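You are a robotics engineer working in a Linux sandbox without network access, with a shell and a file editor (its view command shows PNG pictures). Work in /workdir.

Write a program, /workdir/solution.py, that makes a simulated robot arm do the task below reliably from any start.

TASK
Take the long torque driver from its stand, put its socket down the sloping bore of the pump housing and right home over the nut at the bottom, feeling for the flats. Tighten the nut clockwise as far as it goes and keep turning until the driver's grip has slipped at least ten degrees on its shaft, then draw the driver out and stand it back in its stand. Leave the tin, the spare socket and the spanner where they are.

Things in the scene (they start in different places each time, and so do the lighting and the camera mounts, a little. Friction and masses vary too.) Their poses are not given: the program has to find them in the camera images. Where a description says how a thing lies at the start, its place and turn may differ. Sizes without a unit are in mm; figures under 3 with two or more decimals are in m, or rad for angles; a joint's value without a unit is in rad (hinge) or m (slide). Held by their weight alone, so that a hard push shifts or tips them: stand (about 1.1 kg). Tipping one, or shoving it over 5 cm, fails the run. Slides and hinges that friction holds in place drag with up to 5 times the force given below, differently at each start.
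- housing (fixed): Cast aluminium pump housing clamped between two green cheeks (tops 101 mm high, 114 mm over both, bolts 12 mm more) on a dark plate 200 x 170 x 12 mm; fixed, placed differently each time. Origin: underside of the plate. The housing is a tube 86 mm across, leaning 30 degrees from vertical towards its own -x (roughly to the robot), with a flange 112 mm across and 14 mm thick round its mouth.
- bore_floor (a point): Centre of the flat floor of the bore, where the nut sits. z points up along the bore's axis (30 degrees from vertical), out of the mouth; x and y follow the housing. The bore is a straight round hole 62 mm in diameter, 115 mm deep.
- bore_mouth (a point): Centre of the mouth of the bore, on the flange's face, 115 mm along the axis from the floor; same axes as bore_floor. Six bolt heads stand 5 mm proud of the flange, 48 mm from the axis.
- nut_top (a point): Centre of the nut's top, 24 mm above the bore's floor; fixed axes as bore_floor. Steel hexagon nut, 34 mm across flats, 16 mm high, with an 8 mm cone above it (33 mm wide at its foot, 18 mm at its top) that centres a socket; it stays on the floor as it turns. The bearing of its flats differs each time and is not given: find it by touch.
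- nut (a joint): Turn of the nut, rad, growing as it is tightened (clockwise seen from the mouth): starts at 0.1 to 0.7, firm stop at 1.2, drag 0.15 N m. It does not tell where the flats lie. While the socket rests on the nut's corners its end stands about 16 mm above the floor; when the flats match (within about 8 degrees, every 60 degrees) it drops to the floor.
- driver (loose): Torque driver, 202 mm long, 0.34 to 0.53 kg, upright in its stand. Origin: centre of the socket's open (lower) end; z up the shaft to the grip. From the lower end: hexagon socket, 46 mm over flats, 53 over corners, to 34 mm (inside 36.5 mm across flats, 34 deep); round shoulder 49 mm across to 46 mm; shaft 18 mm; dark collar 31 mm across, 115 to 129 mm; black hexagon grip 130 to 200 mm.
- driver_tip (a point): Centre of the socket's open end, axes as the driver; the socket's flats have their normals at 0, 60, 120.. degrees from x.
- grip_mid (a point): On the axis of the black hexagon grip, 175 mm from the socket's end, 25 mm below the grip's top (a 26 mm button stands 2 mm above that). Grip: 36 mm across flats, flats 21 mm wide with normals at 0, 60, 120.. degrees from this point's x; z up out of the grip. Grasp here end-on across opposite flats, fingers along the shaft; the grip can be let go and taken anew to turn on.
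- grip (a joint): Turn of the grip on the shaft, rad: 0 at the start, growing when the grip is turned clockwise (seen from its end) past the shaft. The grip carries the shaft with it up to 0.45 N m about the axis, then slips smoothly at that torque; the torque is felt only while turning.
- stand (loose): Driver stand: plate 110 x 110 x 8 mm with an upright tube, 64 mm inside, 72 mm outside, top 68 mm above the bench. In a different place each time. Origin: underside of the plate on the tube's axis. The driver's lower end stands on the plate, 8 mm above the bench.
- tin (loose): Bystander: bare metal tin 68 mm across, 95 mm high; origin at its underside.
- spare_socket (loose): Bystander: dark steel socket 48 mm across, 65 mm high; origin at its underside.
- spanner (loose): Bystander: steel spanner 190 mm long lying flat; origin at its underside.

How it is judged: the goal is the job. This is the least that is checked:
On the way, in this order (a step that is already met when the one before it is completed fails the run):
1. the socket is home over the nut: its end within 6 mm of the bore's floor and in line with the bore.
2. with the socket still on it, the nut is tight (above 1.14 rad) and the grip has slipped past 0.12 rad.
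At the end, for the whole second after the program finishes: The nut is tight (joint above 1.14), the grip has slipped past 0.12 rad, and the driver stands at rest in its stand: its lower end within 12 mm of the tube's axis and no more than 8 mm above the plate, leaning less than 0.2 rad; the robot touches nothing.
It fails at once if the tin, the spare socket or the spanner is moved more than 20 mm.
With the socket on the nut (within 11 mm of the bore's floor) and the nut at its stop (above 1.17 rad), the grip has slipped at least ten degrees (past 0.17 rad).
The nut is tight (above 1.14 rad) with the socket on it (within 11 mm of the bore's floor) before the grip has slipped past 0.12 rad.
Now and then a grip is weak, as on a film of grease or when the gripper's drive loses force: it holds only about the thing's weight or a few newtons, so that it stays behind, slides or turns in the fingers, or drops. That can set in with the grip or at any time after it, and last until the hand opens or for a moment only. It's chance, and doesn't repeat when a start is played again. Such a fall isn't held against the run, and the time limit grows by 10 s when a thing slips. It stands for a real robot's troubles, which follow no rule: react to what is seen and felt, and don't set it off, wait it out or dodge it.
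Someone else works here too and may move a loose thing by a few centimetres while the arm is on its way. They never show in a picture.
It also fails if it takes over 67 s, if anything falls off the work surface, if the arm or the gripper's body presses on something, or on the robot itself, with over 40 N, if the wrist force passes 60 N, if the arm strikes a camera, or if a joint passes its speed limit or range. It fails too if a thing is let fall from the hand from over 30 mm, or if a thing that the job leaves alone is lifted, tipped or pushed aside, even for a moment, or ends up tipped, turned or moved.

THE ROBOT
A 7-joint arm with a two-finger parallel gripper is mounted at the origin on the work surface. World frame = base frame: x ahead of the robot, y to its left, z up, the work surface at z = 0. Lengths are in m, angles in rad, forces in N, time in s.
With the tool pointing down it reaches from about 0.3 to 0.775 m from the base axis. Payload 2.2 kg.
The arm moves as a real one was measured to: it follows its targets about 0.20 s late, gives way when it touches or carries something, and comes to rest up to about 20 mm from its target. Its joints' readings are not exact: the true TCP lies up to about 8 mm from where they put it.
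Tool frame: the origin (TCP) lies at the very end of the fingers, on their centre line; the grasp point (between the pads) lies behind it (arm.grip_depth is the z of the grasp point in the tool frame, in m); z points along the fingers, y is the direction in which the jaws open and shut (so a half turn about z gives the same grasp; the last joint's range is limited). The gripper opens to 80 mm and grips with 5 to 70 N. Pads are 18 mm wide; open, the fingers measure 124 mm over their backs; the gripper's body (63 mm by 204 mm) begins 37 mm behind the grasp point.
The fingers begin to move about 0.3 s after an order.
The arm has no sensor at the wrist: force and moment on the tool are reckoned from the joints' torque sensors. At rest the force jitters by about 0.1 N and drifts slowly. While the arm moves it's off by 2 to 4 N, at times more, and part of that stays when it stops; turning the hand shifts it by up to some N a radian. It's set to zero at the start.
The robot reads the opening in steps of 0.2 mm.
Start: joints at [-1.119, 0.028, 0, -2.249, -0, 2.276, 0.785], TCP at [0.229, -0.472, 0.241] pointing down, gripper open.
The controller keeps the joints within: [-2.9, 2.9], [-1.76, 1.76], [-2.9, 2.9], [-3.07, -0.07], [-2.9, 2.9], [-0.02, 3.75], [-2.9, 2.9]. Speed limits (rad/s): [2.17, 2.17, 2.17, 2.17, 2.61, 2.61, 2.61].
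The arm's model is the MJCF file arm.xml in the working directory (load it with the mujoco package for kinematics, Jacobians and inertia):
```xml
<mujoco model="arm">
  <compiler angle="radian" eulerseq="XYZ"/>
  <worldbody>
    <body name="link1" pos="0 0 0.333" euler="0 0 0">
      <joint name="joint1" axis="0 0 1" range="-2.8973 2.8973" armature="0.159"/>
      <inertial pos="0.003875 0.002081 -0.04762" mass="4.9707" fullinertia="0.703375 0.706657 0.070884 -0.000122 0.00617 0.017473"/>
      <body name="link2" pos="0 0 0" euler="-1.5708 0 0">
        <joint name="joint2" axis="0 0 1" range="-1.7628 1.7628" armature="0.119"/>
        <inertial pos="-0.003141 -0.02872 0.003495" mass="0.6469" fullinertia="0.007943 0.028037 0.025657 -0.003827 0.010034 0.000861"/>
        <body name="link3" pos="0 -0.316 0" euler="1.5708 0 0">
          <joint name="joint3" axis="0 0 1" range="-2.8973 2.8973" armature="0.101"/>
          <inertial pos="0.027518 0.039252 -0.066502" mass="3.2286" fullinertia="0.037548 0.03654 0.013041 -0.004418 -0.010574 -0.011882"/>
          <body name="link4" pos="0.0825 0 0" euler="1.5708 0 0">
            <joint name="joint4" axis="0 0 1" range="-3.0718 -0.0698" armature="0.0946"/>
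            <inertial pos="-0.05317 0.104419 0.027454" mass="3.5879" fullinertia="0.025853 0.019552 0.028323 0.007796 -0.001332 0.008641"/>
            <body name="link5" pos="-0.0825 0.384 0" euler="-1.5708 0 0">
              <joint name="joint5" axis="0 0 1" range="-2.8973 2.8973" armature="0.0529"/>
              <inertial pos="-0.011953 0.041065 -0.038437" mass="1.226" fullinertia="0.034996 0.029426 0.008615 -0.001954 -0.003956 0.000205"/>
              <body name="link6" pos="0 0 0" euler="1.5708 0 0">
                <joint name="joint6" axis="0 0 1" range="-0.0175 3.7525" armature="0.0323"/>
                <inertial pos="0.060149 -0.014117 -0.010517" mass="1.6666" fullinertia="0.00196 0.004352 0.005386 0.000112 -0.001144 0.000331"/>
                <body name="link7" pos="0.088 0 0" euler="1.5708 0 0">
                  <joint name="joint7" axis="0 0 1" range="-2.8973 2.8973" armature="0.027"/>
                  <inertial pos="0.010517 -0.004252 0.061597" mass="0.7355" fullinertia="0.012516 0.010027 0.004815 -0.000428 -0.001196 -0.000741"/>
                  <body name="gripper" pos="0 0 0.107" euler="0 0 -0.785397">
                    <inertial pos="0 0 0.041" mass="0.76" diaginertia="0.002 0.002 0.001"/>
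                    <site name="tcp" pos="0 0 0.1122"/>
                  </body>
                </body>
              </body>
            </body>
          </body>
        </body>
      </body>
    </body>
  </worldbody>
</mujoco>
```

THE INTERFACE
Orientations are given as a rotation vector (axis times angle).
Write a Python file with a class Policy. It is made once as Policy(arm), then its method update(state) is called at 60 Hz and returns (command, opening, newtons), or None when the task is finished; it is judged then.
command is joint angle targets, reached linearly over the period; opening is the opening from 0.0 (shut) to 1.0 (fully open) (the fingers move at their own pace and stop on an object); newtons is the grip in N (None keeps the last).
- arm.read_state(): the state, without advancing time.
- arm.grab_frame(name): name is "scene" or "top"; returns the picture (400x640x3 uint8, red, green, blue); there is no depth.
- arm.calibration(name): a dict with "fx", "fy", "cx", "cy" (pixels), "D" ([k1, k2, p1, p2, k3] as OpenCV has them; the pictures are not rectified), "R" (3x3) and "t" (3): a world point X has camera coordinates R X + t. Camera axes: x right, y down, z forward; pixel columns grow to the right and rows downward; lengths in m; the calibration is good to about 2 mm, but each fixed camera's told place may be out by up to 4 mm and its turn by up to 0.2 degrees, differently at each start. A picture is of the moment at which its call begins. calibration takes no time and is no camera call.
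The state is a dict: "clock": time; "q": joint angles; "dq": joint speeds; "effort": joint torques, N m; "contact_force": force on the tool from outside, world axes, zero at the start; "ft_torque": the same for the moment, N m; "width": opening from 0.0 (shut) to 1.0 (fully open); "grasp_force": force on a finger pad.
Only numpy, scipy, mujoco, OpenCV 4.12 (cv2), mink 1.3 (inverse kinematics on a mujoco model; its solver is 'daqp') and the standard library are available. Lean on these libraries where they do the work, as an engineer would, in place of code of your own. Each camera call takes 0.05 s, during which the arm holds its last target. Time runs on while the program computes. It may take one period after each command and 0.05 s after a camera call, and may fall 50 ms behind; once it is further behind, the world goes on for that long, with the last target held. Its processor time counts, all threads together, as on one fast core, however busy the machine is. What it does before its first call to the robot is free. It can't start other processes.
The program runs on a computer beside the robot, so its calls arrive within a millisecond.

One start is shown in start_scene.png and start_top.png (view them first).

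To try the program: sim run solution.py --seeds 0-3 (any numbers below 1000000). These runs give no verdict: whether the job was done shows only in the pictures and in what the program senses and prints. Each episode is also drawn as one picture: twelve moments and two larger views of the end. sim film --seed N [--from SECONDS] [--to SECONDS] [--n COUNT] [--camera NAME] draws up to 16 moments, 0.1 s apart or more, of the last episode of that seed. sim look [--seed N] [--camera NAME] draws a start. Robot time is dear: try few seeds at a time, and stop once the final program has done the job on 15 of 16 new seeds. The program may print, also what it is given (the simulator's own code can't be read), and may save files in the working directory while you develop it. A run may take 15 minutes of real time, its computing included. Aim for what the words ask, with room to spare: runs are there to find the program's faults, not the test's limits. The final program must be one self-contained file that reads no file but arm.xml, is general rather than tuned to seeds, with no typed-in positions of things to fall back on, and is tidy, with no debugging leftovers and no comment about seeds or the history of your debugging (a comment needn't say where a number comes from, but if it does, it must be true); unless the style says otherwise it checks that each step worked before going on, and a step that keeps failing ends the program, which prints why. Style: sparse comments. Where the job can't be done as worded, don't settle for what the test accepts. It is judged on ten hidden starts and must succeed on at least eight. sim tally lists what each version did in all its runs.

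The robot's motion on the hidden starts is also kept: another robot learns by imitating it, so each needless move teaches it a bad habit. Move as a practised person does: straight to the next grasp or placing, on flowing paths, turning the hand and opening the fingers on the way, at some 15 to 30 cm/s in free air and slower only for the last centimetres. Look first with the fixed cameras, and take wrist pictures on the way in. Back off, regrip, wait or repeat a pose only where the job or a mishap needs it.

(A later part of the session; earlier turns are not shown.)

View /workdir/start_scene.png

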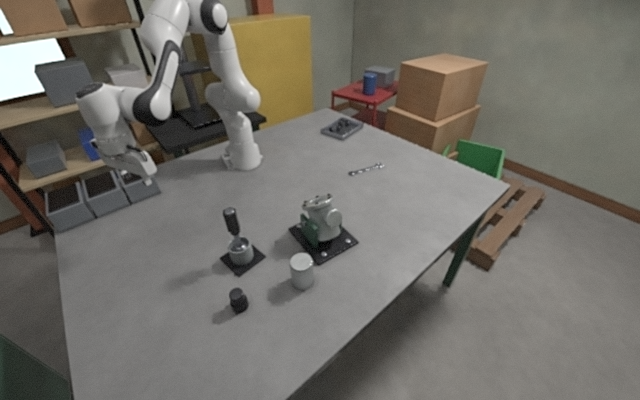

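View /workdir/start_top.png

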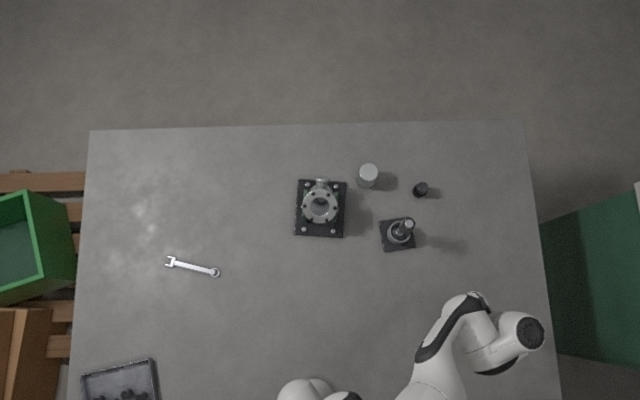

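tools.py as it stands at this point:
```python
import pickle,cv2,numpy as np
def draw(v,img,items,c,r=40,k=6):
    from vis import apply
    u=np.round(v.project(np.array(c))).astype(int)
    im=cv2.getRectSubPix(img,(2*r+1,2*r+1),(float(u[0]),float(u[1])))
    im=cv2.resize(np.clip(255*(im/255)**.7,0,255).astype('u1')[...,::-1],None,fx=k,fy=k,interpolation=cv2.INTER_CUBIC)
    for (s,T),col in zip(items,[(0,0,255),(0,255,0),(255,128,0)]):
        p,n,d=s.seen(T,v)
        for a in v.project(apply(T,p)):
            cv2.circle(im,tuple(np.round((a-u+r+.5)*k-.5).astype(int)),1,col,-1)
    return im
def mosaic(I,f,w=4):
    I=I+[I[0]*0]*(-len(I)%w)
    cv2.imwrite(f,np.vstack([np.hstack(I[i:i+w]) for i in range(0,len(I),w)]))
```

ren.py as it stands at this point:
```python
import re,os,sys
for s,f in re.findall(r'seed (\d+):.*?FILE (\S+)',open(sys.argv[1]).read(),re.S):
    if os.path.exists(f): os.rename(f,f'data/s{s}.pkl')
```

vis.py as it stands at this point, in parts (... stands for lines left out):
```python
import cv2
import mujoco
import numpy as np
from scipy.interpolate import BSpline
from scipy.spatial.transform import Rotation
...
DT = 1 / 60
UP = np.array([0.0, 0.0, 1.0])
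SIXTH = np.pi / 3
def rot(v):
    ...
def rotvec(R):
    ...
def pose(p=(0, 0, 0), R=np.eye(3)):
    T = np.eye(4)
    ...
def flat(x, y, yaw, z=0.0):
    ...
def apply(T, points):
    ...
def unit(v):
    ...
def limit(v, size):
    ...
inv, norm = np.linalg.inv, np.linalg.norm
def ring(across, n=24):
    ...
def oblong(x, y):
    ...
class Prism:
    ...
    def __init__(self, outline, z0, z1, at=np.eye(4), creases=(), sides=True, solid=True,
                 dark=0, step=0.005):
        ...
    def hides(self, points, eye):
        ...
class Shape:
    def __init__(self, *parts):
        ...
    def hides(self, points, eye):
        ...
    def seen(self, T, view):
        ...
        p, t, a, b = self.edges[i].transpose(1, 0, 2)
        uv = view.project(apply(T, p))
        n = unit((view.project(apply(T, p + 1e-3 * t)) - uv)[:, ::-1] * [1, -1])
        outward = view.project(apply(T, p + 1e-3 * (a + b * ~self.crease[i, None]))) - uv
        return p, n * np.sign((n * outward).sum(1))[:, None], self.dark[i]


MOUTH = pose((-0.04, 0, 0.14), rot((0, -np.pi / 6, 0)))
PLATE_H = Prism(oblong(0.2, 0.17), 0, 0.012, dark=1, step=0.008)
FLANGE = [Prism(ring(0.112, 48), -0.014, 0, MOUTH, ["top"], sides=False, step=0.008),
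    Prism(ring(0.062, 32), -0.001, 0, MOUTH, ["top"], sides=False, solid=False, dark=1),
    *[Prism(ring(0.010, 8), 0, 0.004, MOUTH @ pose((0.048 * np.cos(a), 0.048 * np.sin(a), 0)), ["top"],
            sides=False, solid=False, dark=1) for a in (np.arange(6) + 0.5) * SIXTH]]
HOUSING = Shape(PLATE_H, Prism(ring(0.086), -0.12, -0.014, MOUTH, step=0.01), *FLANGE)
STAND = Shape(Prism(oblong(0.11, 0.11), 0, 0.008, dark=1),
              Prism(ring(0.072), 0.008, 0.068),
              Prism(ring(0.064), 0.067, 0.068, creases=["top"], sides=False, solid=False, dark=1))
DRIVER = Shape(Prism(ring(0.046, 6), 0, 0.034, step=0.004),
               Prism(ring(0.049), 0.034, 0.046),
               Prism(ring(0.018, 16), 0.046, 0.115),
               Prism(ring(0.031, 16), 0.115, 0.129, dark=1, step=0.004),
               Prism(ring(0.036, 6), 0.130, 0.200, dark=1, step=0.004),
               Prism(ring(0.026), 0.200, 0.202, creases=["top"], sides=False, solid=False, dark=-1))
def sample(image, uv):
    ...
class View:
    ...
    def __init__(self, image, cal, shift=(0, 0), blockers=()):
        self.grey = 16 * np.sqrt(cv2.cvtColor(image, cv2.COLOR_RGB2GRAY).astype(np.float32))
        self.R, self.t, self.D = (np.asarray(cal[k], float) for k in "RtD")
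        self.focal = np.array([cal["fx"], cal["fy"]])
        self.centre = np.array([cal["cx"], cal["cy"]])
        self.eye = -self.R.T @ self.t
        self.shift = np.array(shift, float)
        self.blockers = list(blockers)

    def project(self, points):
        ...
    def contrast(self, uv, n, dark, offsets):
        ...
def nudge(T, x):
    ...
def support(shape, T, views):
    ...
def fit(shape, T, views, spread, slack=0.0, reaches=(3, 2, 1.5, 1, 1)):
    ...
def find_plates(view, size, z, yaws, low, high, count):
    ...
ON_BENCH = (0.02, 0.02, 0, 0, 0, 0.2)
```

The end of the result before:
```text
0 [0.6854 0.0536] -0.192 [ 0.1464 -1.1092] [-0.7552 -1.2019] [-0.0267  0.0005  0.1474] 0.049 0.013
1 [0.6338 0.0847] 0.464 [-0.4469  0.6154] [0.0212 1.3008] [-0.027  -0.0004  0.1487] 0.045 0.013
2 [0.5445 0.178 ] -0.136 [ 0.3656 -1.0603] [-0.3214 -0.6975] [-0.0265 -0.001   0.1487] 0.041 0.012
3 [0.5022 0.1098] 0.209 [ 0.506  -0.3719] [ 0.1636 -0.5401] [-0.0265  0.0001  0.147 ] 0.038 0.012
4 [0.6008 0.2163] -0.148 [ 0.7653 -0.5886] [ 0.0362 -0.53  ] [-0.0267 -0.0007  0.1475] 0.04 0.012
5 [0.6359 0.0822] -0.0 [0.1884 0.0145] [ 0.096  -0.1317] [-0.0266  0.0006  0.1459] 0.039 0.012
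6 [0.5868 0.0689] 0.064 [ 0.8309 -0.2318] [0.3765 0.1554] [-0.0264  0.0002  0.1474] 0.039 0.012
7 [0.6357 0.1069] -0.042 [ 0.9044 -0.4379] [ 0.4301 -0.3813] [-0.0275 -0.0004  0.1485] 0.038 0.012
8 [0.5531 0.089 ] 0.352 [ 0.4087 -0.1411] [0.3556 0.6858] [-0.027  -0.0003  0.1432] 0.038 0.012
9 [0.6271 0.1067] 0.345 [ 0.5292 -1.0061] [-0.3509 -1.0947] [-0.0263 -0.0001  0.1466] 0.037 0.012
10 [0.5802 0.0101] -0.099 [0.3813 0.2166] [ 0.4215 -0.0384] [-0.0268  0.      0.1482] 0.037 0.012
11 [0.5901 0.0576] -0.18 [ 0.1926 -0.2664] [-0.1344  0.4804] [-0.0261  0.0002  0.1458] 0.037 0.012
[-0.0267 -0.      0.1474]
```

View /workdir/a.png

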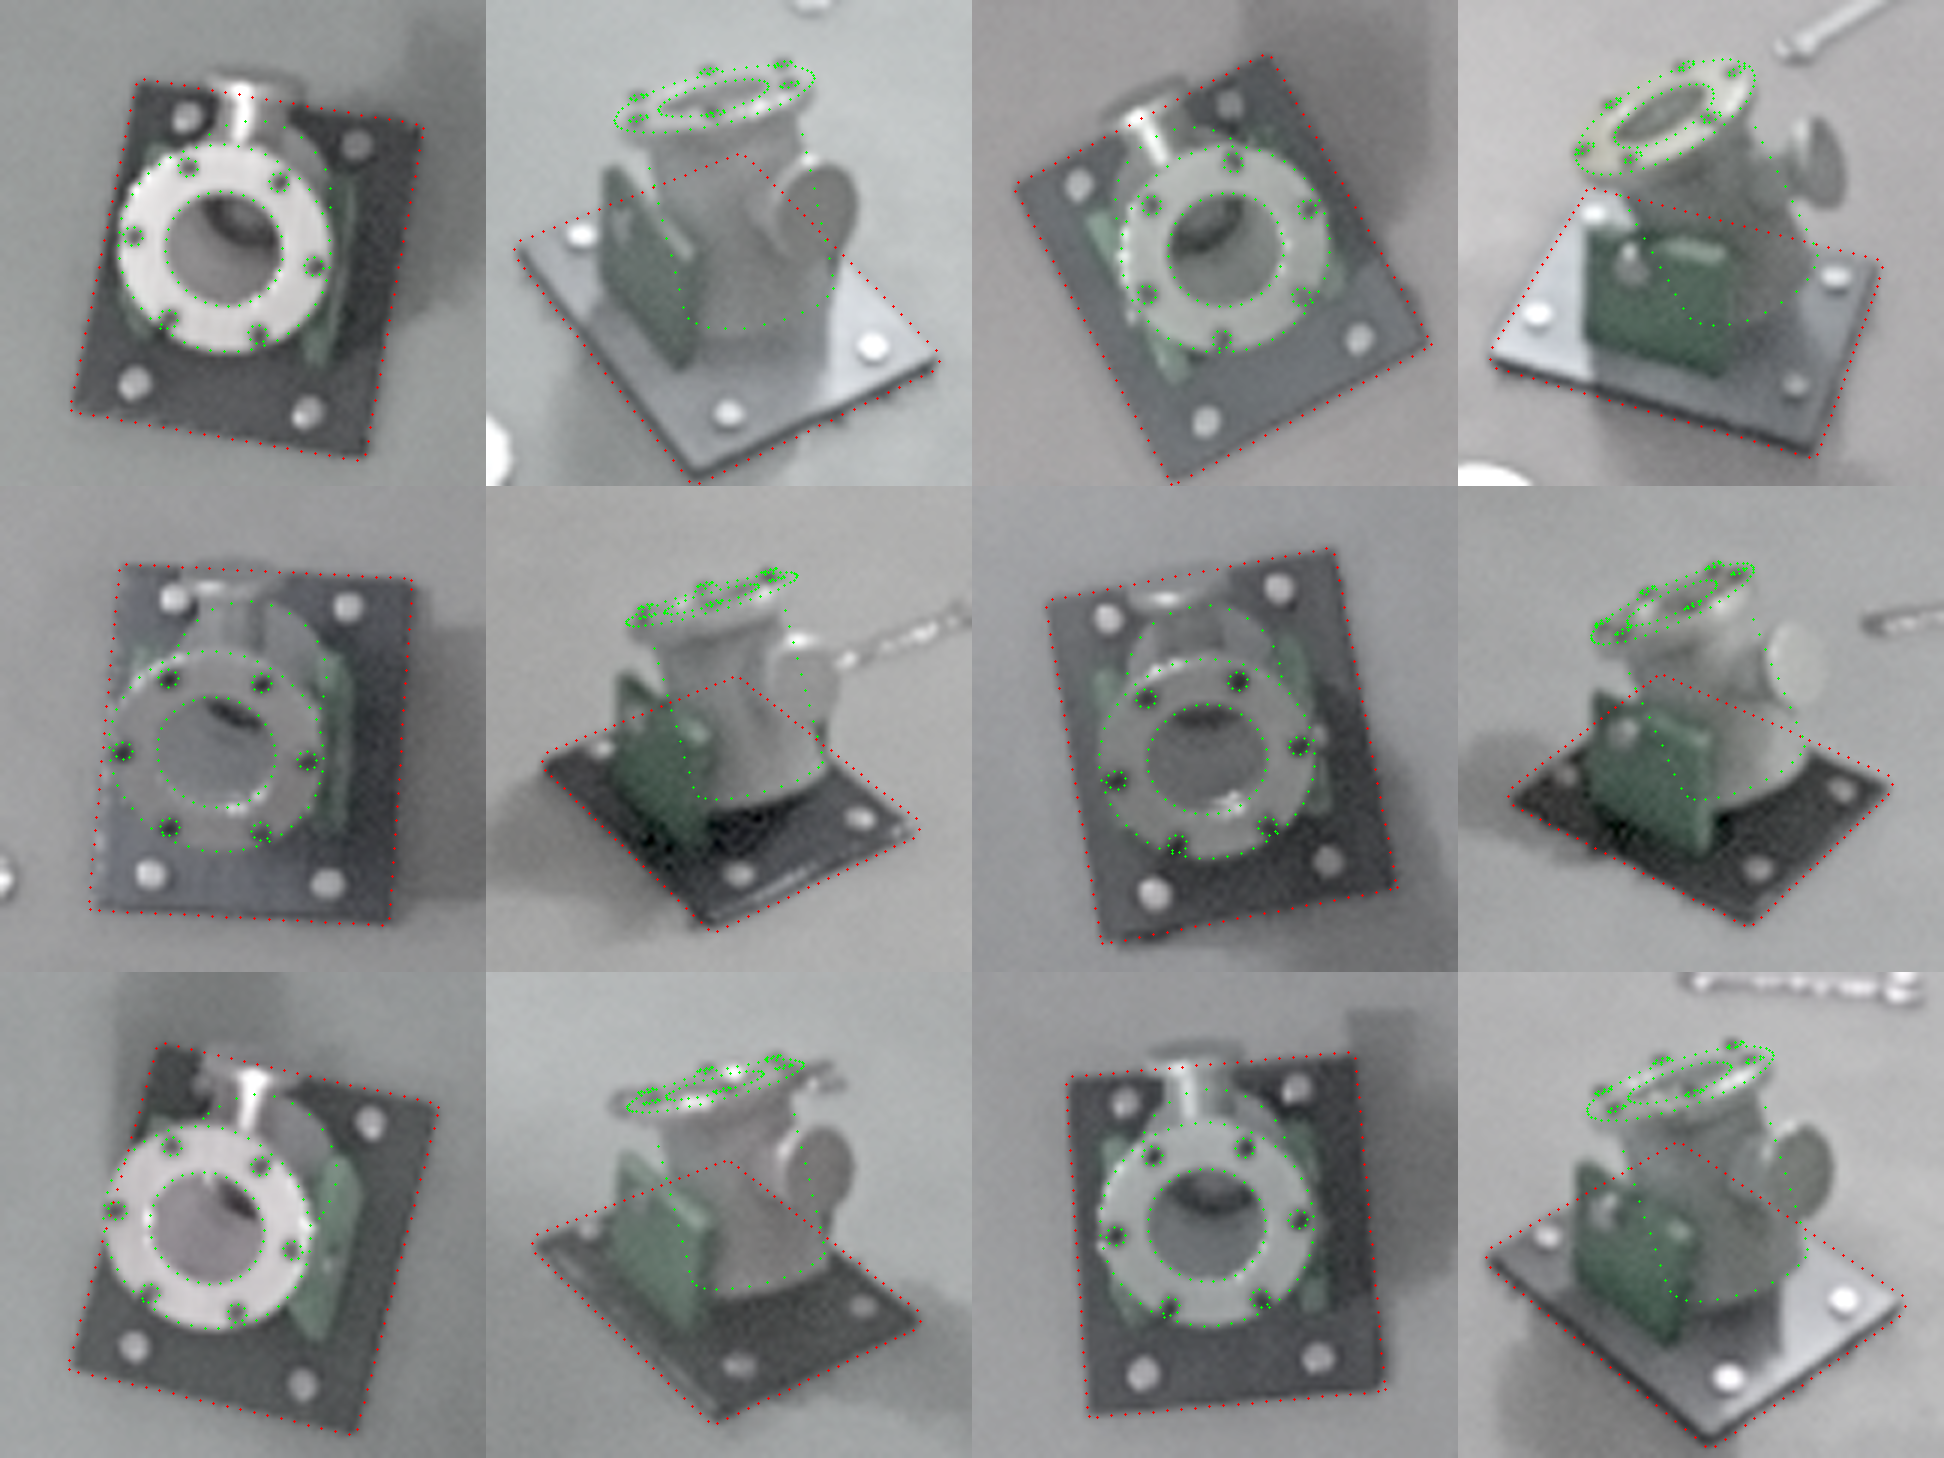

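```bash
cd /workdir; sed -i 's/pose((-0.04, 0, 0.14)/pose((-0.027, 0, 0.147)/; s/self.grey = 16 \* np.sqrt(cv2.cvtColor(image, cv2.COLOR_RGB2GRAY).astype(np.float32))/self.grey = cv2.cvtColor(image.astype(np.float32), cv2.COLOR_RGB2GRAY)/' vis.py
cat > t2.py <<'E'
from vis import *; from tools import *; import time
np.set_printoptions(precision=3,suppress=True,linewidth=200)
I=[]
GR=Shape(*DRIVER.parts[3:])
for s in range(12):
    d=pickle.load(open(f'data/s{s}.pkl','rb'))
    V=[View(d[n][0][0],d[n][1]) for n in('top','scene')]
    c=find_plates(V[0],(.2,.17),.012,np.radians(np.arange(-48,49,6)),(.2,-.55),(.9,.55),3)
    H=fit(HOUSING,c[0],V,ON_BENCH,1.)
    t=time.process_time()
    c=find_plates(V[0],(.11,.11),.008,np.radians(np.arange(-45,45,7.5)),(.2,-.55),(.9,.55),4)
    c=[fit(STAND,T,V,ON_BENCH) for T in c]
    sc=np.array([support(STAND,T,V) for T in c]);S=c[sc.argmax()]
    for v in V:v.blockers=[(DRIVER,S@pose((0,0,.008)))]
    S=fit(STAND,S,V,ON_BENCH,.3)
    for v in V:v.blockers=[(STAND,S)]
    D=fit(DRIVER,S@pose((0,0,.008)),V,(.01,.01,0,0,0,0))
    out=[];Ds=[]
    for v in V:
        D1=fit(DRIVER,D,[v],(.003,.003,0,0,0,0),0,(1,1));Ds.append(D1)
        r=[]
        for a in range(0,60,3):
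            T=flat(*D1[:2,3],np.radians(a),.008)
            p,n,dk=GR.seen(T,v); m=(p[:,2]>.1295)&(dk>0)
            if v is V[0]: m&=p[:,2]>.1995
            r.append(v.contrast(v.project(apply(T,p[m])),n[m],dk[m],np.zeros(1)).mean())
        z=np.mean(np.array(r)*np.exp(6j*np.radians(np.arange(0,60,3))));out.append(z)
    print(s,round(support(HOUSING,H,V),2),sc,S[:2,3],np.degrees(rotvec(S[:3,:3])[2]).round(1),(D-S)[:2,3]*1e3,'hex',np.degrees(np.angle(out))/6,np.abs(out),round(support(DRIVER,D,V),2),round(time.process_time()-t,3))
    D=flat(*D[:2,3],np.angle(sum(out))/6,.008)
    I+=[draw(v,d[n][0][0],[(STAND,S),(DRIVER,D)],apply(S,[0,0,.1]),r,k) [:310,:310]for v,n,r,k in zip(V,('top','scene'),(22,39),(7,4))]
mosaic(I,'a.png',6)
E
OPENBLAS_NUM_THREADS=1 python t2.py
```

View /workdir/a.png

```text
0 0.78 [0.749 0.345 0.35  0.384] [ 0.605 -0.216] 13.2 [-0.941 -0.842] hex [-21.864  -6.232] [2.316 0.799] 0.7 0.086
1 0.78 [0.685 0.356 0.388 0.373] [ 0.507 -0.343] -5.1 [-0.908  0.064] hex [-4.835  0.639] [2.6   0.304] 0.69 0.084
2 0.68 [0.81  0.422 0.555 0.405] [ 0.468 -0.121] -25.4 [ 0.026 -0.065] hex [4.474 2.205] [1.096 2.016] 0.67 0.085
3 0.74 [0.852 0.379 0.346 0.378] [ 0.382 -0.216] -19.2 [-2.124  0.57 ] hex [-27.455  12.167] [0.486 0.677] 0.62 0.085
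4 0.74 [0.78  0.436 0.347 0.336] [ 0.477 -0.158] -18.8 [-0.073  0.871] hex [-18.358   1.796] [1.866 0.504] 0.75 0.087
5 0.78 [0.799 0.362 0.371 0.364] [ 0.458 -0.33 ] -26.0 [-0.854  0.292] hex [12.572 17.629] [2.387 4.549] 0.7 0.085
6 0.78 [0.624 0.363 0.35  0.334] [ 0.535 -0.247] -9.2 [-0.633  0.465] hex [8.565 8.262] [0.434 2.474] 0.67 0.088
7 0.74 [0.801 0.376 0.333 0.327] [ 0.5   -0.256] 18.6 [-0.383  0.192] hex [4.058 8.952] [3.328 2.567] 0.67 0.085
8 0.78 [0.753 0.417 0.373 0.426] [ 0.499 -0.347] -7.3 [ 0.012 -0.054] hex [-17.805  24.958] [3.48  0.893] 0.71 0.087
9 0.81 [0.797 0.331 0.369 0.434] [ 0.519 -0.162] 23.9 [-0.839 -0.965] hex [-0.287  4.439] [1.408 2.92 ] 0.69 0.086
10 0.73 [0.31  0.692 0.418 0.347] [ 0.445 -0.351] 19.3 [-0.583 -0.203] hex [ 3.145 17.956] [1.735 1.964] 0.65 0.087
11 0.76 [0.758 0.306 0.379 0.436] [ 0.474 -0.243] -21.3 [-0.892  0.331] hex [-19.717  13.955] [1.166 0.52 ] 0.73 0.087
```

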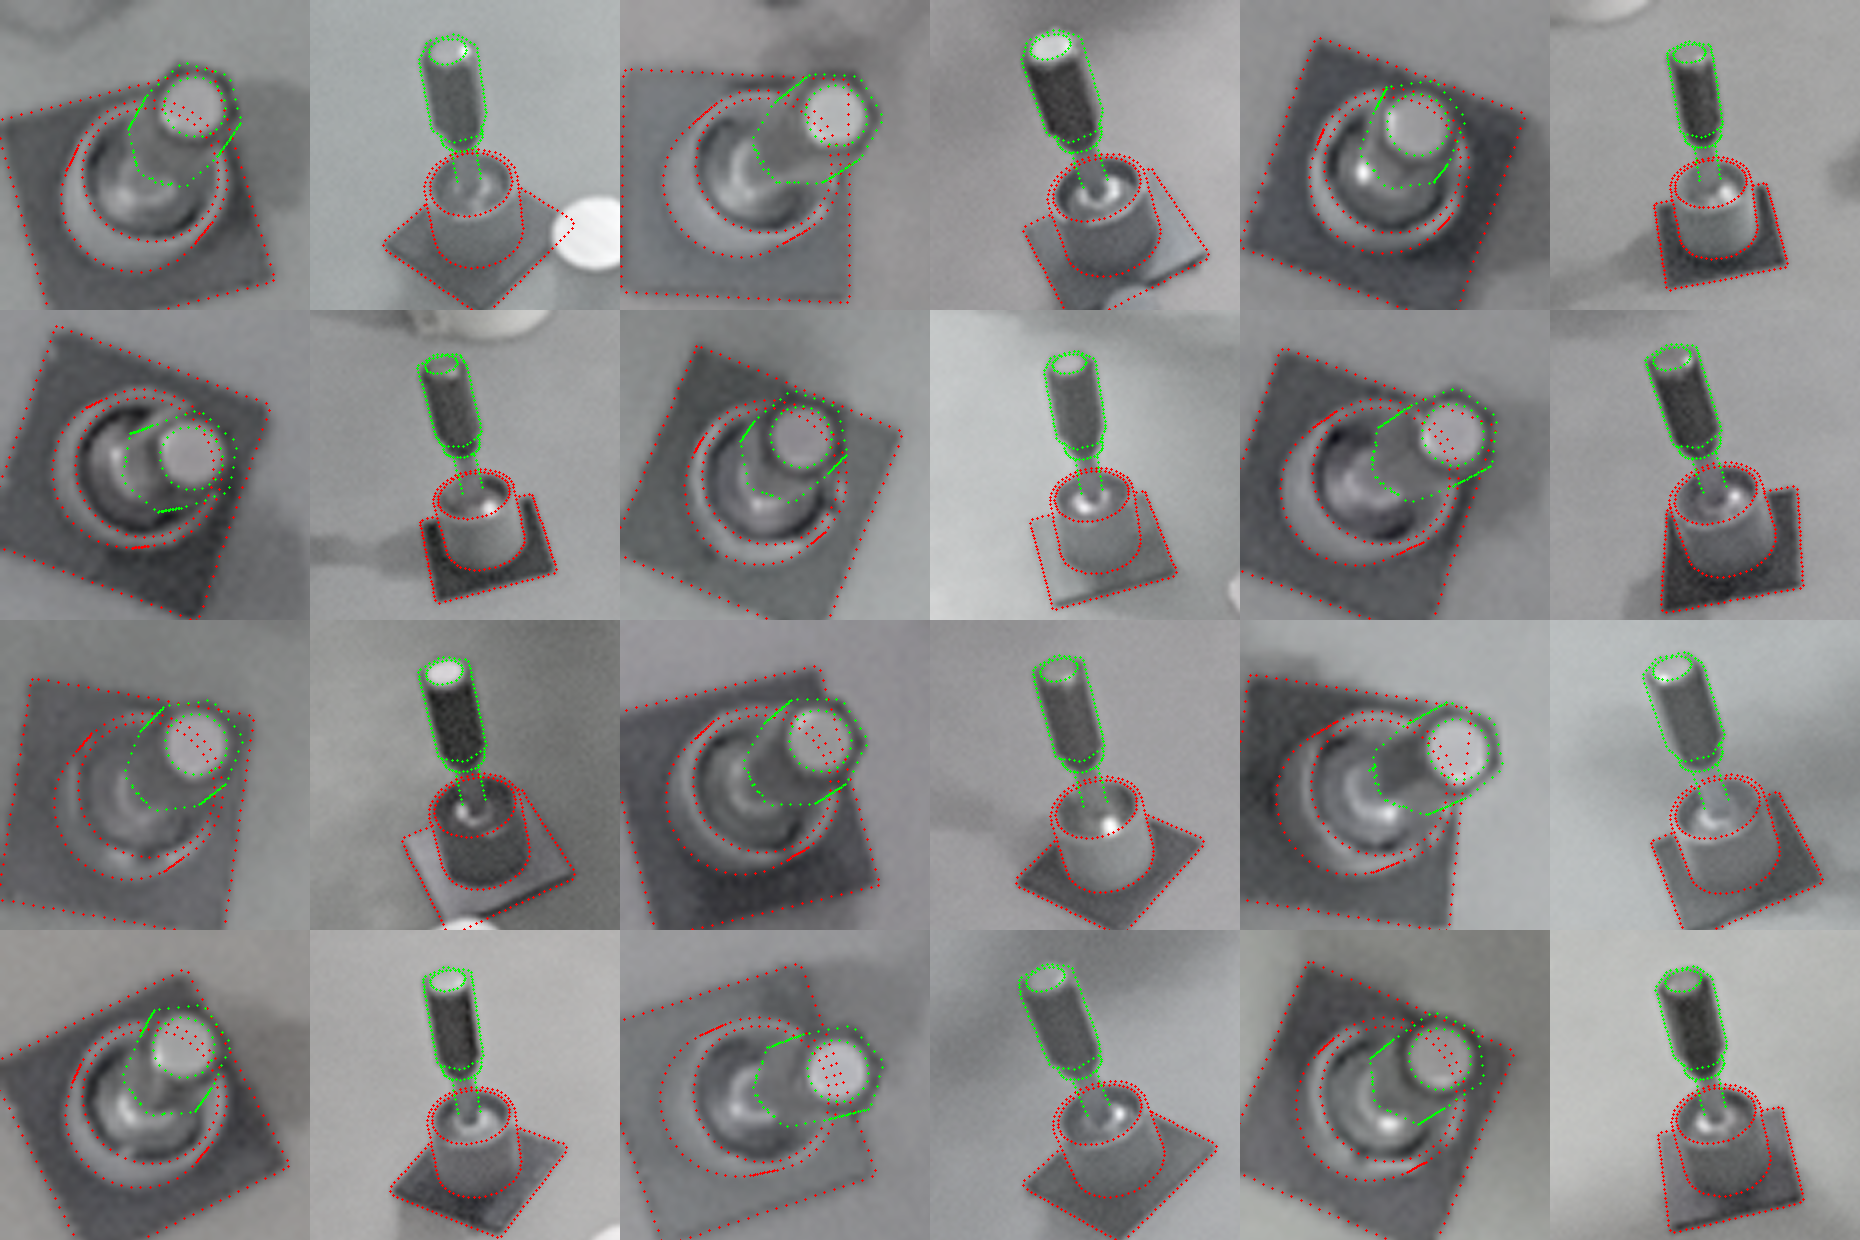

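```bash
cd /workdir; cat > t3.py <<'E'
from vis import *; from tools import *; import time,sys
np.set_printoptions(precision=1,suppress=True,linewidth=200)
def at(o,z): return np.c_[o,np.full(len(o),z)]
def misfits(v,S,D,angles,sig=.7,sharp=.5,gam=1.,size=.036,dbg=None,top=False):
    k=5
    uv=v.project(apply(D,np.vstack([at(ring(.05),z) for z in (.122,.204)])))
    lo=np.floor(uv.min(0)).astype(int)-3; w,h=np.ceil(uv.max(0)).astype(int)+4-lo
    def paint(img,T,pts,label):
        q=((v.project(apply(T,pts))-lo+.5)*k-.5)
        hull=cv2.convexHull(np.round(q*16).astype(np.int32))
        cv2.fillConvexPoly(img,hull,label,shift=4)
    def drum(d,*zs): return np.vstack([at(ring(d),z) for z in zs])
    back=np.zeros((h*k,w*k),np.uint8); zone=back.copy()
    paint(zone,D,drum(.05,.122,.204),1); zone=zone[k//2::k,k//2::k]>0
    for i,(T,p) in enumerate([(S,at(oblong(.11,.11),.008)),(S,drum(.072,.008,.068)),(S,drum(.072,.068)),(S,drum(.064,.068)),(D,drum(.049,.046)),(D,drum(.028,.048)),(D,drum(.018,.046,.115)),(D,drum(.031,.115,.129))]): paint(back,T,p,i+1)
    img=(v.grey[lo[1]:lo[1]+h,lo[0]:lo[0]+w]/100)**gam*100
    y=img[zone]; w0=1/(gam*(y/100)**(1-1/gam))
    yy,xx=np.mgrid[:h,:w]; out=[];best=None
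    for a in angles:
        T=flat(*D[:2,3],a,D[2,3]); L=back.copy(); hx=ring(size,6); eye=apply(inv(T),v.eye)
        for i in range(6):
            e=hx[[i-1,i]]
            if e.mean(0)@(eye[:2]-e[0])>0: paint(L,T,np.vstack([at(e,.13),at(e,.2)]),9+i%3)
        paint(L,T,at(hx,.2),12); paint(L,D,drum(.026,.2,.202),13)
        C=cv2.resize(np.eye(14,dtype=np.float32)[L],(w,h),interpolation=cv2.INTER_AREA)
        C=cv2.GaussianBlur(C,(0,0),sig); C=C+sharp*(C-cv2.GaussianBlur(C,(0,0),1.2))
        A=C[zone].astype(float)
        def solve(A,wt): return np.linalg.solve(A.T*wt@A+1e-3*np.eye(A.shape[1]),A.T*wt@y)
        P=C@solve(A,w0**2)
        G=cv2.dilate(C[...,8:].sum(2).clip(0,1),np.ones((3,3)))
        gy,gx=np.gradient(P)
        b=C[...,13]
        A=np.c_[A,np.dstack([gx*G,gy*G,C[...,0]*xx,C[...,0]*yy,b*(1-b),*np.gradient(b)])[zone]]
        wt=w0**2
        for _ in range(3):
            r=(y-A@solve(A,wt))*w0; wt=w0**2/(1+(r/5)**2)
        out.append(np.log1p((r/5)**2).sum())
        if dbg is not None and out[-1]==min(out):
            R=np.zeros((h,w));R[zone]=r;best=np.hstack([img*1.5,P*1.5,128+4*R])
    if dbg is not None: dbg.append(cv2.resize(best.clip(0,255).astype('u1'),(480,200),interpolation=0))
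    return np.array(out)
SC=[]
for s in range(12):
    d=pickle.load(open(f'data/s{s}.pkl','rb'))
    V=[View(np.mean(d[n][0],0),d[n][1]) for n in('top','scene')]
    c=find_plates(V[0],(.11,.11),.008,np.radians(np.arange(-45,45,7.5)),(.2,-.55),(.9,.55),4)
    c=[fit(STAND,T,V,ON_BENCH) for T in c]
    S=max(c,key=lambda T:support(STAND,T,V))
    for v in V:v.blockers=[(DRIVER,S@pose((0,0,.008)))]
    S=fit(STAND,S,V,ON_BENCH,1)
    for v in V:v.blockers=[(STAND,S)]
    SC.append([(v,S,fit(DRIVER,S@pose((0,0,.008)),[v],(.003,.003,0,0,0,0))) for v in V])
ang=np.radians(np.arange(-30,30,3))
for kw in [dict(sig=s,sharp=sh,gam=g,size=z) for g in (1,2.2) for s,sh in((.6,0),(.6,.5),(.75,.8),(.5,.4)) for z in (.0345,.0353,.036)]:
    M=np.array([[misfits(*x,ang,**kw) for x in sc] for sc in SC])
    a=np.degrees(ang[M.argmin(2)]);d=(a[:,0]-a[:,1]+30)%60-30
    print(kw,M.min(2).mean(0),np.abs(d).mean().round(1),d.round().astype(int))
I=[];t=time.process_time()
M=np.array([[misfits(*x,ang,.6,.5,1,.0353,I) for x in sc] for sc in SC]);mosaic(I,'a.png');print((time.process_time()-t)/12)
for m in M: print(np.degrees(ang[m.argmin(1)]),'\n',(m-m.min(1)[:,None]).astype(int))
E
OPENBLAS_NUM_THREADS=1 python t3.py
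```

View /workdir/a.png

```text
{'sig': 0.6, 'sharp': 0, 'gam': 1, 'size': 0.0345} [233.4 353. ] 6.0 [ -9  -6  -3  -9 -12   3   3   0   6  12  -3  -6]
{'sig': 0.6, 'sharp': 0, 'gam': 1, 'size': 0.0353} [230.8 379.8] 6.5 [ -3  -3  -6  -9 -18   3   0   0   6  12  -3  15]
{'sig': 0.6, 'sharp': 0, 'gam': 1, 'size': 0.036} [232.4 412.7] 6.2 [ -3   0  -3 -15 -18   3   6   0   6  15  -3   3]
{'sig': 0.6, 'sharp': 0.5, 'gam': 1, 'size': 0.0345} [245.4 393.5] 5.5 [-3 -3 -6 -9 -9  3 -3  0  6 15 -3  6]
{'sig': 0.6, 'sharp': 0.5, 'gam': 1, 'size': 0.0353} [241.2 424.5] 7.2 [ -3  -3   6 -12 -15   6  -9   0   6  12  -6   9]
{'sig': 0.6, 'sharp': 0.5, 'gam': 1, 'size': 0.036} [242.6 462.4] 8.0 [  0  -3   0 -15 -15   6  -9   0   6  15 -12  15]
{'sig': 0.75, 'sharp': 0.8, 'gam': 1, 'size': 0.0345} [232.4 358.7] 5.8 [ -3  -3  -3 -12 -12   3  -3   0   6  15  -3   6]
{'sig': 0.75, 'sharp': 0.8, 'gam': 1, 'size': 0.0353} [231.  392.6] 7.2 [ -3  -3 -12  -9 -15   3  -6   0   3  15  -9   9]
{'sig': 0.75, 'sharp': 0.8, 'gam': 1, 'size': 0.036} [233.9 433.3] 7.5 [ -3   0  -6 -12 -15   3  -6   0   6  15  -9  15]
{'sig': 0.5, 'sharp': 0.4, 'gam': 1, 'size': 0.0345} [272.3 440.2] 7.0 [ -3  -3   9 -12  -6   6  -6   3   9  15  -6   6]
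{'sig': 0.5, 'sharp': 0.4, 'gam': 1, 'size': 0.0353} [266.5 466.3] 7.0 [-3 -3  6 -9 -9  6 -9  6  6 12 -6  9]
{'sig': 0.5, 'sharp': 0.4, 'gam': 1, 'size': 0.036} [266.2 500.3] 7.5 [ -3  -3   6  -9 -12   6  -9   0   6  12 -12  12]
{'sig': 0.6, 'sharp': 0, 'gam': 2.2, 'size': 0.0345} [239.7 299.6] 5.5 [-9 -6  6 -9 -9 -3 -3  0  9  6 -3 -3]
{'sig': 0.6, 'sharp': 0, 'gam': 2.2, 'size': 0.0353} [233.7 307.7] 5.5 [ -6  -6   0 -15 -15   3   0   0   6   9  -6   0]
{'sig': 0.6, 'sharp': 0, 'gam': 2.2, 'size': 0.036} [232.2 328.5] 5.2 [ -6  -6   0 -12 -15   0   0   0   6   9  -3   6]
{'sig': 0.6, 'sharp': 0.5, 'gam': 2.2, 'size': 0.0345} [255.6 357.6] 6.0 [ -9  -3  -3 -12   0   0 -15   0   9   9  -6   6]
{'sig': 0.6, 'sharp': 0.5, 'gam': 2.2, 'size': 0.0353} [249.1 380.9] 6.0 [ -3  -3   0 -12  -9   6  -6   3   6   9  -6   9]
{'sig': 0.6, 'sharp': 0.5, 'gam': 2.2, 'size': 0.036} [247.7 410.9] 7.2 [ -3  -3   0 -12 -12   6  -6   0   6  12 -12  15]
{'sig': 0.75, 'sharp': 0.8, 'gam': 2.2, 'size': 0.0345} [237.1 333.8] 6.2 [-9 -3 -6 -9 -6 -3 -6 -3  9  9 -6  6]
{'sig': 0.75, 'sharp': 0.8, 'gam': 2.2, 'size': 0.0353} [232.4 357.9] 6.0 [ -3  -3  -6 -12 -15   6   0   0   3   9  -6   9]
{'sig': 0.75, 'sharp': 0.8, 'gam': 2.2, 'size': 0.036} [232.4 391. ] 7.8 [  3  -3  -9 -12 -15   6   6   0   6   9  -9  15]
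{'sig': 0.5, 'sharp': 0.4, 'gam': 2.2, 'size': 0.0345} [284.3 407.6] 6.2 [ -9   0   0 -15   0  -3 -15   3   9  12  -6   3]
{'sig': 0.5, 'sharp': 0.4, 'gam': 2.2, 'size': 0.0353} [277.  427.1] 5.5 [ -3  -3   6 -12  -6   0  -6   3   6   9  -9   3]
{'sig': 0.5, 'sharp': 0.4, 'gam': 2.2, 'size': 0.036} [274.4 453.2] 6.5 [ -6  -3   6 -12 -12   3  -6   0   6  12 -12   0]
0.041345814083333376
[-15. -12.] 
 [[ 24  19  10   6   3   0   4  10  22  31  40  42  47  50  48  47  46  43  39  34]
 [181 150 113  76  37   8   0  12  52  90 131 162 182 192 195 202 206 204 205 195]]
[-3.  0.] 
 [[108 105  92  78  63  46  28  13   4   0   7  20  36  51  62  75  83  92 100 103]
 [300 304 289 262 231 190 132  85  36   8   0  17  34  58  83 168 197 238 255 284]]
[24. 18.] 
 [[ 11  21  28  32  39  42  47  42  38  38  25  12   7   5   5   7   5   1   0   4]
 [131 157 186 195 198 196 180 140  92  57  35  42  37  31  22   8   0   2  23  70]]
[-15.  -3.] 
 [[14 15 11  5  2  0  1  2  4  9 25 39 47 53 52 56 61 63 27 21]
 [95 85 83 75 60 47 30 13  1  0 11 30 53 63 71 71 63 65 69 78]]
[-21.  -6.] 
 [[ 22  14   4   0   1   3  13  19  26  33  38  46  45  55  58  58  56  51  42  31]
 [101 104 101  94  83  67  46   9   0  12  42  69  79  64  50  35  33  53  66  90]]
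[21. 15.] 
 [[ 39  52  59  65  70  73  73  74  69  63  56  48  42  30  19   7   2   0  19  27]
 [153 221 282 331 362 377 376 361 326 262 198 131  70  47  22   0  50  23  34  57]]
[12. 21.] 
 [[ 16  19  22  25  24  22  15  11   8   6   3   4   4   1   0   0   2   6  11  14]
 [158 204 250 279 296 295 285 263 231 174 107  71  36  46  20  15   7   0  20  74]]
[6. 6.] 
 [[ 75  84  86  90  86  68  50  40  30  23  12   5   0   9  20  32  45  52  60  69]
 [312 330 333 335 323 281 229 164  97  35   7   3   0  48  45  63  89 144 217 264]]
[-21. -27.] 
 [[ 54  27   4   0   5  32  56  81 102 122 138 148 158 161 160 156 142 123 108  90]
 [ 18   0   0  22  70 126 184 233 264 286 292 292 274 231 197 166 156  99  78  56]]
[ 6. -6.] 
 [[ 35  37  37  38  38  33  29  24  20   9   7   4   0   2   4  10  14  20  28  30]
 [315 303 278 238 181 106  36   6   0  10   6  69  76  94 121 147 209 251 274 292]]
[ 6. 12.] 
 [[ 62  64  62  63  61  58  51  45  35  23  14   6   0   0   5  14  29  38  46  55]
 [105 142 191 222 231 229 223 203 170 135  89  44  11   2   0   3   2  68  65  77]]
[-18. -27.] 
 [[  9   5   5   2   0   9  17  24  30  35  34  37  35  34  31  29  27  28  23  18]
 [  5   0  16  24  41  55  68  71  67  68  87 118 170 194 182 157 132  85  55  15]]
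```

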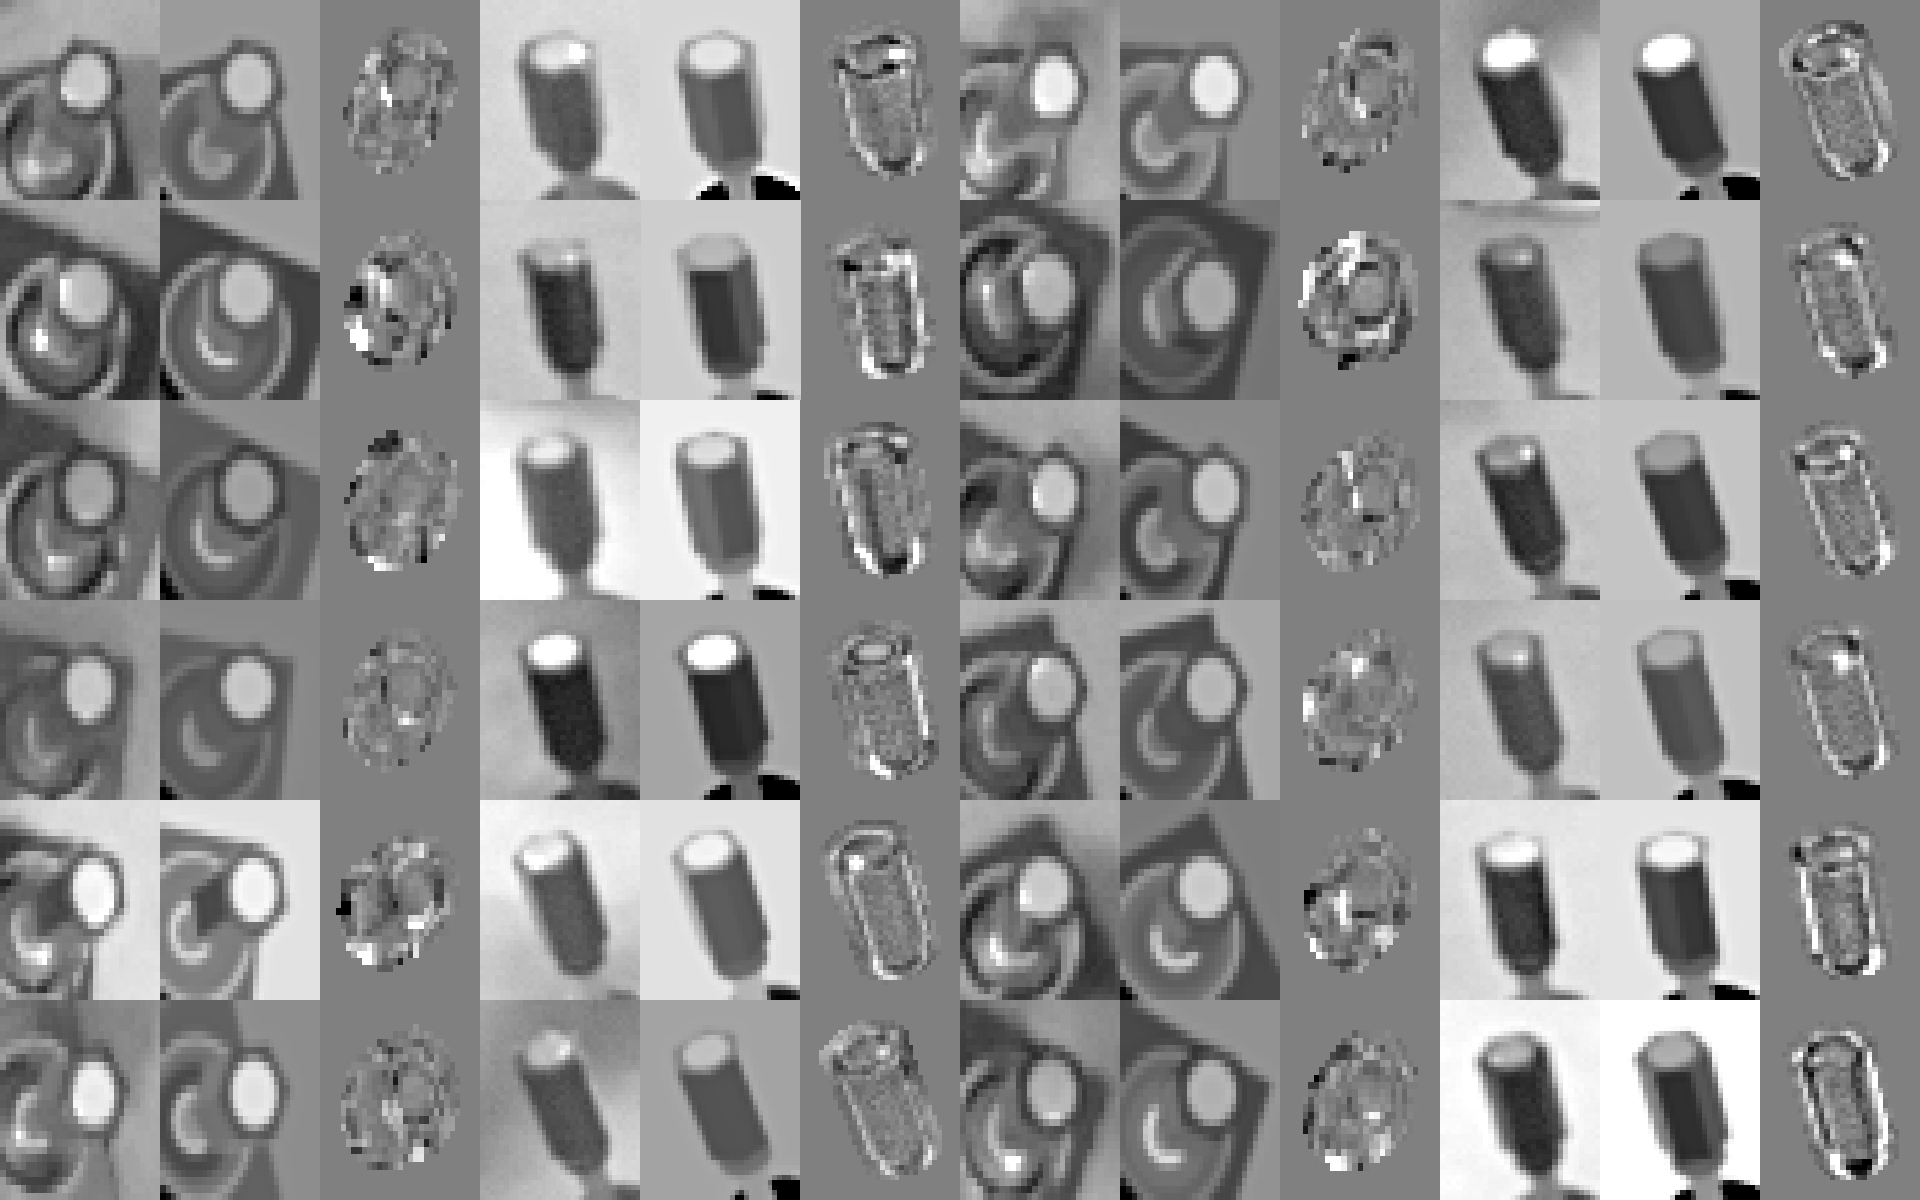

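```bash
cd /workdir; python - <<'E'
s=open('t3.py').read()
s=s.replace('top=False','zb=.13,zt=.2').replace('at(e,.13),at(e,.2)','at(e,zb),at(e,zt)').replace('at(hx,.2)','at(hx,zt)').replace('drum(.031,.115,.129)','drum(.031,.115,.135)')
s=s[:s.index('for kw in')]+'''
for kw in [dict(sig=s,sharp=0,gam=g,size=z,zb=zb,zt=zt) for g in (1.,2.2,) for s in(.7,.8) for z in (.0352,) for zb in (.132,.135,.138) for zt in (.2,.1985)]:
    M=np.array([[misfits(*x,ang,**kw) for x in sc] for sc in SC])
    a=np.degrees(ang[M.argmin(2)]);d=(a[:,0]-a[:,1]+30)%60-30
    b=np.degrees(np.angle(-M@np.exp(6j*ang))/6);e=(b[:,0]-b[:,1]+30)%60-30
    print(list(kw.values()),M.min(2).mean(0),np.abs(d).mean().round(1),np.abs(e).mean().round(1),d.round().astype(int),np.degrees(ang[M.sum(1).argmin(1)]).round())
'''
open('t4.py','w').write(s)
E
OPENBLAS_NUM_THREADS=1 python t4.py
```

```text
[0.7, 0, 1.0, 0.0352, 0.132, 0.2] [234.2 357.4] 7.2 7.4 [ -3  -6  12 -18 -21  -3   3   0   6   3  -6   6] [-12.   0.  18.  -9.  -6.  21.  12.   3. -24.   0.  12.  27.]
[0.7, 0, 1.0, 0.0352, 0.132, 0.1985] [236.6 346.2] 8.2 8.0 [ -9  -9   6 -12 -24  -3   6  -3   6   6 -12   3] [-12.   0.   6.  -9.   0.  21.   6.   6. -24.   0.   9.  27.]
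[0.7, 0, 1.0, 0.0352, 0.135, 0.2] [235.2 364.2] 7.2 8.1 [ -3 -15  12 -15 -18  -3   3  -3   6   0  -6   3] [-12.   0.   9.  -6.  -3.  21.  12.   3. -24.   0.   9. -30.]
[0.7, 0, 1.0, 0.0352, 0.135, 0.1985] [237.8 355.7] 8.5 8.5 [ -9 -12   9 -18 -21  -3   0  -3   6   6 -12   3] [-12.   0.   6.  -6.   0.  21.  12.   6. -24.   0.   9.  27.]
[0.7, 0, 1.0, 0.0352, 0.138, 0.2] [236.5 373.2] 8.0 8.5 [ -3 -15   9 -18 -24  -3   3  -3   6   3  -6   3] [-12.   0.   9.  -6.  -3.  21.  12.   6. -24.   0.   9.  27.]
[0.7, 0, 1.0, 0.0352, 0.138, 0.1985] [238.9 364.8] 7.5 8.8 [ -9 -15   3 -15 -18  -3   0  -3   9   6  -6   3] [-12.   0.   6.  -3.   0.  21.  12.   6. -24.   0.   9.  27.]
[0.8, 0, 1.0, 0.0352, 0.132, 0.2] [246.9 351.8] 7.5 7.5 [ -3 -12  12 -18 -21  -3   3  -3   6   3  -3   3] [-12.   0.   6.  -9.  -3.  21.  12.   3. -24.   0.   9.  27.]
[0.8, 0, 1.0, 0.0352, 0.132, 0.1985] [248.8 340.4] 8.0 8.2 [ -9 -12   6 -18 -24  -3   6  -3   6   6  -3   0] [ -9.   3.   6.  -9.   0.  21.  12.   6. -24.   0.   9.  27.]
[0.8, 0, 1.0, 0.0352, 0.135, 0.2] [248.  358.2] 8.5 8.2 [ -3 -15  15 -24 -24  -3   3  -3   6   0  -3   3] [-12.   0.   0.  -6.  -3.  21.  12.   6. -24.   0.   9. -30.]
[0.8, 0, 1.0, 0.0352, 0.135, 0.1985] [250.  348.9] 10.2 8.7 [ -9 -15  15  24 -24  -3   0  -3  18   6  -3   3] [ -9.   3.   6.  -6.   0.  21.  12.   6. -24.   0.   9.  27.]
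[0.8, 0, 1.0, 0.0352, 0.138, 0.2] [249.2 367. ] 9.0 8.7 [ -3 -15   9  21 -24  -3   3  -3  18   3  -3   3] [-12.   3.   6.  -6.   0.  21.  12.   6. -27.   0.   9.  27.]
[0.8, 0, 1.0, 0.0352, 0.138, 0.1985] [251.3 357.5] 8.8 9.0 [ -9 -15   6  24 -18  -3   0  -3  18   6  -3   0] [ -9.   3.   6.  -6.   0.  21.  12.   6. -27.   0.   9.  27.]
[0.7, 0, 2.2, 0.0352, 0.132, 0.2] [234.7 292.9] 6.5 6.5 [ -3  -9   3 -15 -15   0   6  -3   9   9  -6   0] [-12.   3.   9. -15.  -9.  18.   9.   6. -27.   3.  12. -27.]
[0.7, 0, 2.2, 0.0352, 0.132, 0.1985] [237.4 288.1] 6.8 6.9 [ -9  -9   6 -15 -15   0   3  -3   9   3  -6  -3] [-12.   3.   9. -12.  -9.  18.   9.   6. -27.   3.   9. -27.]
[0.7, 0, 2.2, 0.0352, 0.135, 0.2] [235.1 306.9] 7.8 7.8 [ -3  -9   6 -15 -21   0   6  -3   9  12  -6   3] [-12.   3.   9.  -9.  -9.  18.   9.   6. -27.   0.  12. -27.]
[0.7, 0, 2.2, 0.0352, 0.135, 0.1985] [237.8 304.8] 7.8 8.1 [ -9  -9   6 -18 -21   0   3  -3  12   3  -6  -3] [-12.   3.   9.  -6.  -6.  18.   9.   6. -27.   3.   9. -30.]
[0.7, 0, 2.2, 0.0352, 0.138, 0.2] [236.3 324.7] 7.8 8.7 [ -6  -9   3 -15 -18   3   6  -3   9  12  -6   3] [-12.   6.   9.  -9.  -9.  18.   9.   6. -27.   0.  12. -30.]
[0.7, 0, 2.2, 0.0352, 0.138, 0.1985] [238.9 321.9] 7.8 8.8 [ -9  -9   6 -15 -18   0   3  -3  12   9  -3  -6] [-12.   3.   9. -12.  -6.  18.   9.   6. -27.   3.   9. -30.]
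[0.8, 0, 2.2, 0.0352, 0.132, 0.2] [245.2 297.2] 6.8 7.3 [ -3  -9   3 -12 -15   0   6  -6   9   9  -6  -3] [-12.   3.   9. -15. -12.  18.   9.   9. -27.   3.   9. -27.]
[0.8, 0, 2.2, 0.0352, 0.132, 0.1985] [247.4 293.7] 6.8 7.8 [ -9  -9   0 -12 -21   0   3  -6   9   6  -3  -3] [-12.   3.   9. -12. -15.  18.   9.   9. -27.   3.   9. -24.]
[0.8, 0, 2.2, 0.0352, 0.135, 0.2] [245.3 311.5] 8.5 8.3 [ -6  -9   6 -15 -18   0   6  -6  12   9 -15   0] [-12.   3.   9. -12.  -9.  18.   9.   9. -27.   3.  12. -27.]
[0.8, 0, 2.2, 0.0352, 0.135, 0.1985] [247.5 310.4] 9.0 8.7 [ -9  -9   6 -21 -21   0   3  -6  12   3 -15  -3] [-12.   3.   9. -12.  -9.  18.   9.   9. -27.   3.   9. -27.]
[0.8, 0, 2.2, 0.0352, 0.138, 0.2] [246.2 328.9] 9.2 9.1 [ -6  -9   3 -18 -24   0   6  -6  12   9 -15  -3] [-12.   6.   9. -12.  -9.  18.   9.   9. -27.   3.  12. -27.]
[0.8, 0, 2.2, 0.0352, 0.138, 0.1985] [248.3 327.7] 9.5 9.4 [ -9  -9   0 -27 -24   0   3  -6  12   3 -15  -6] [-12.   3.   9. -12.  -9.  18.   9.   9. -27.   3.   9. -24.]
```

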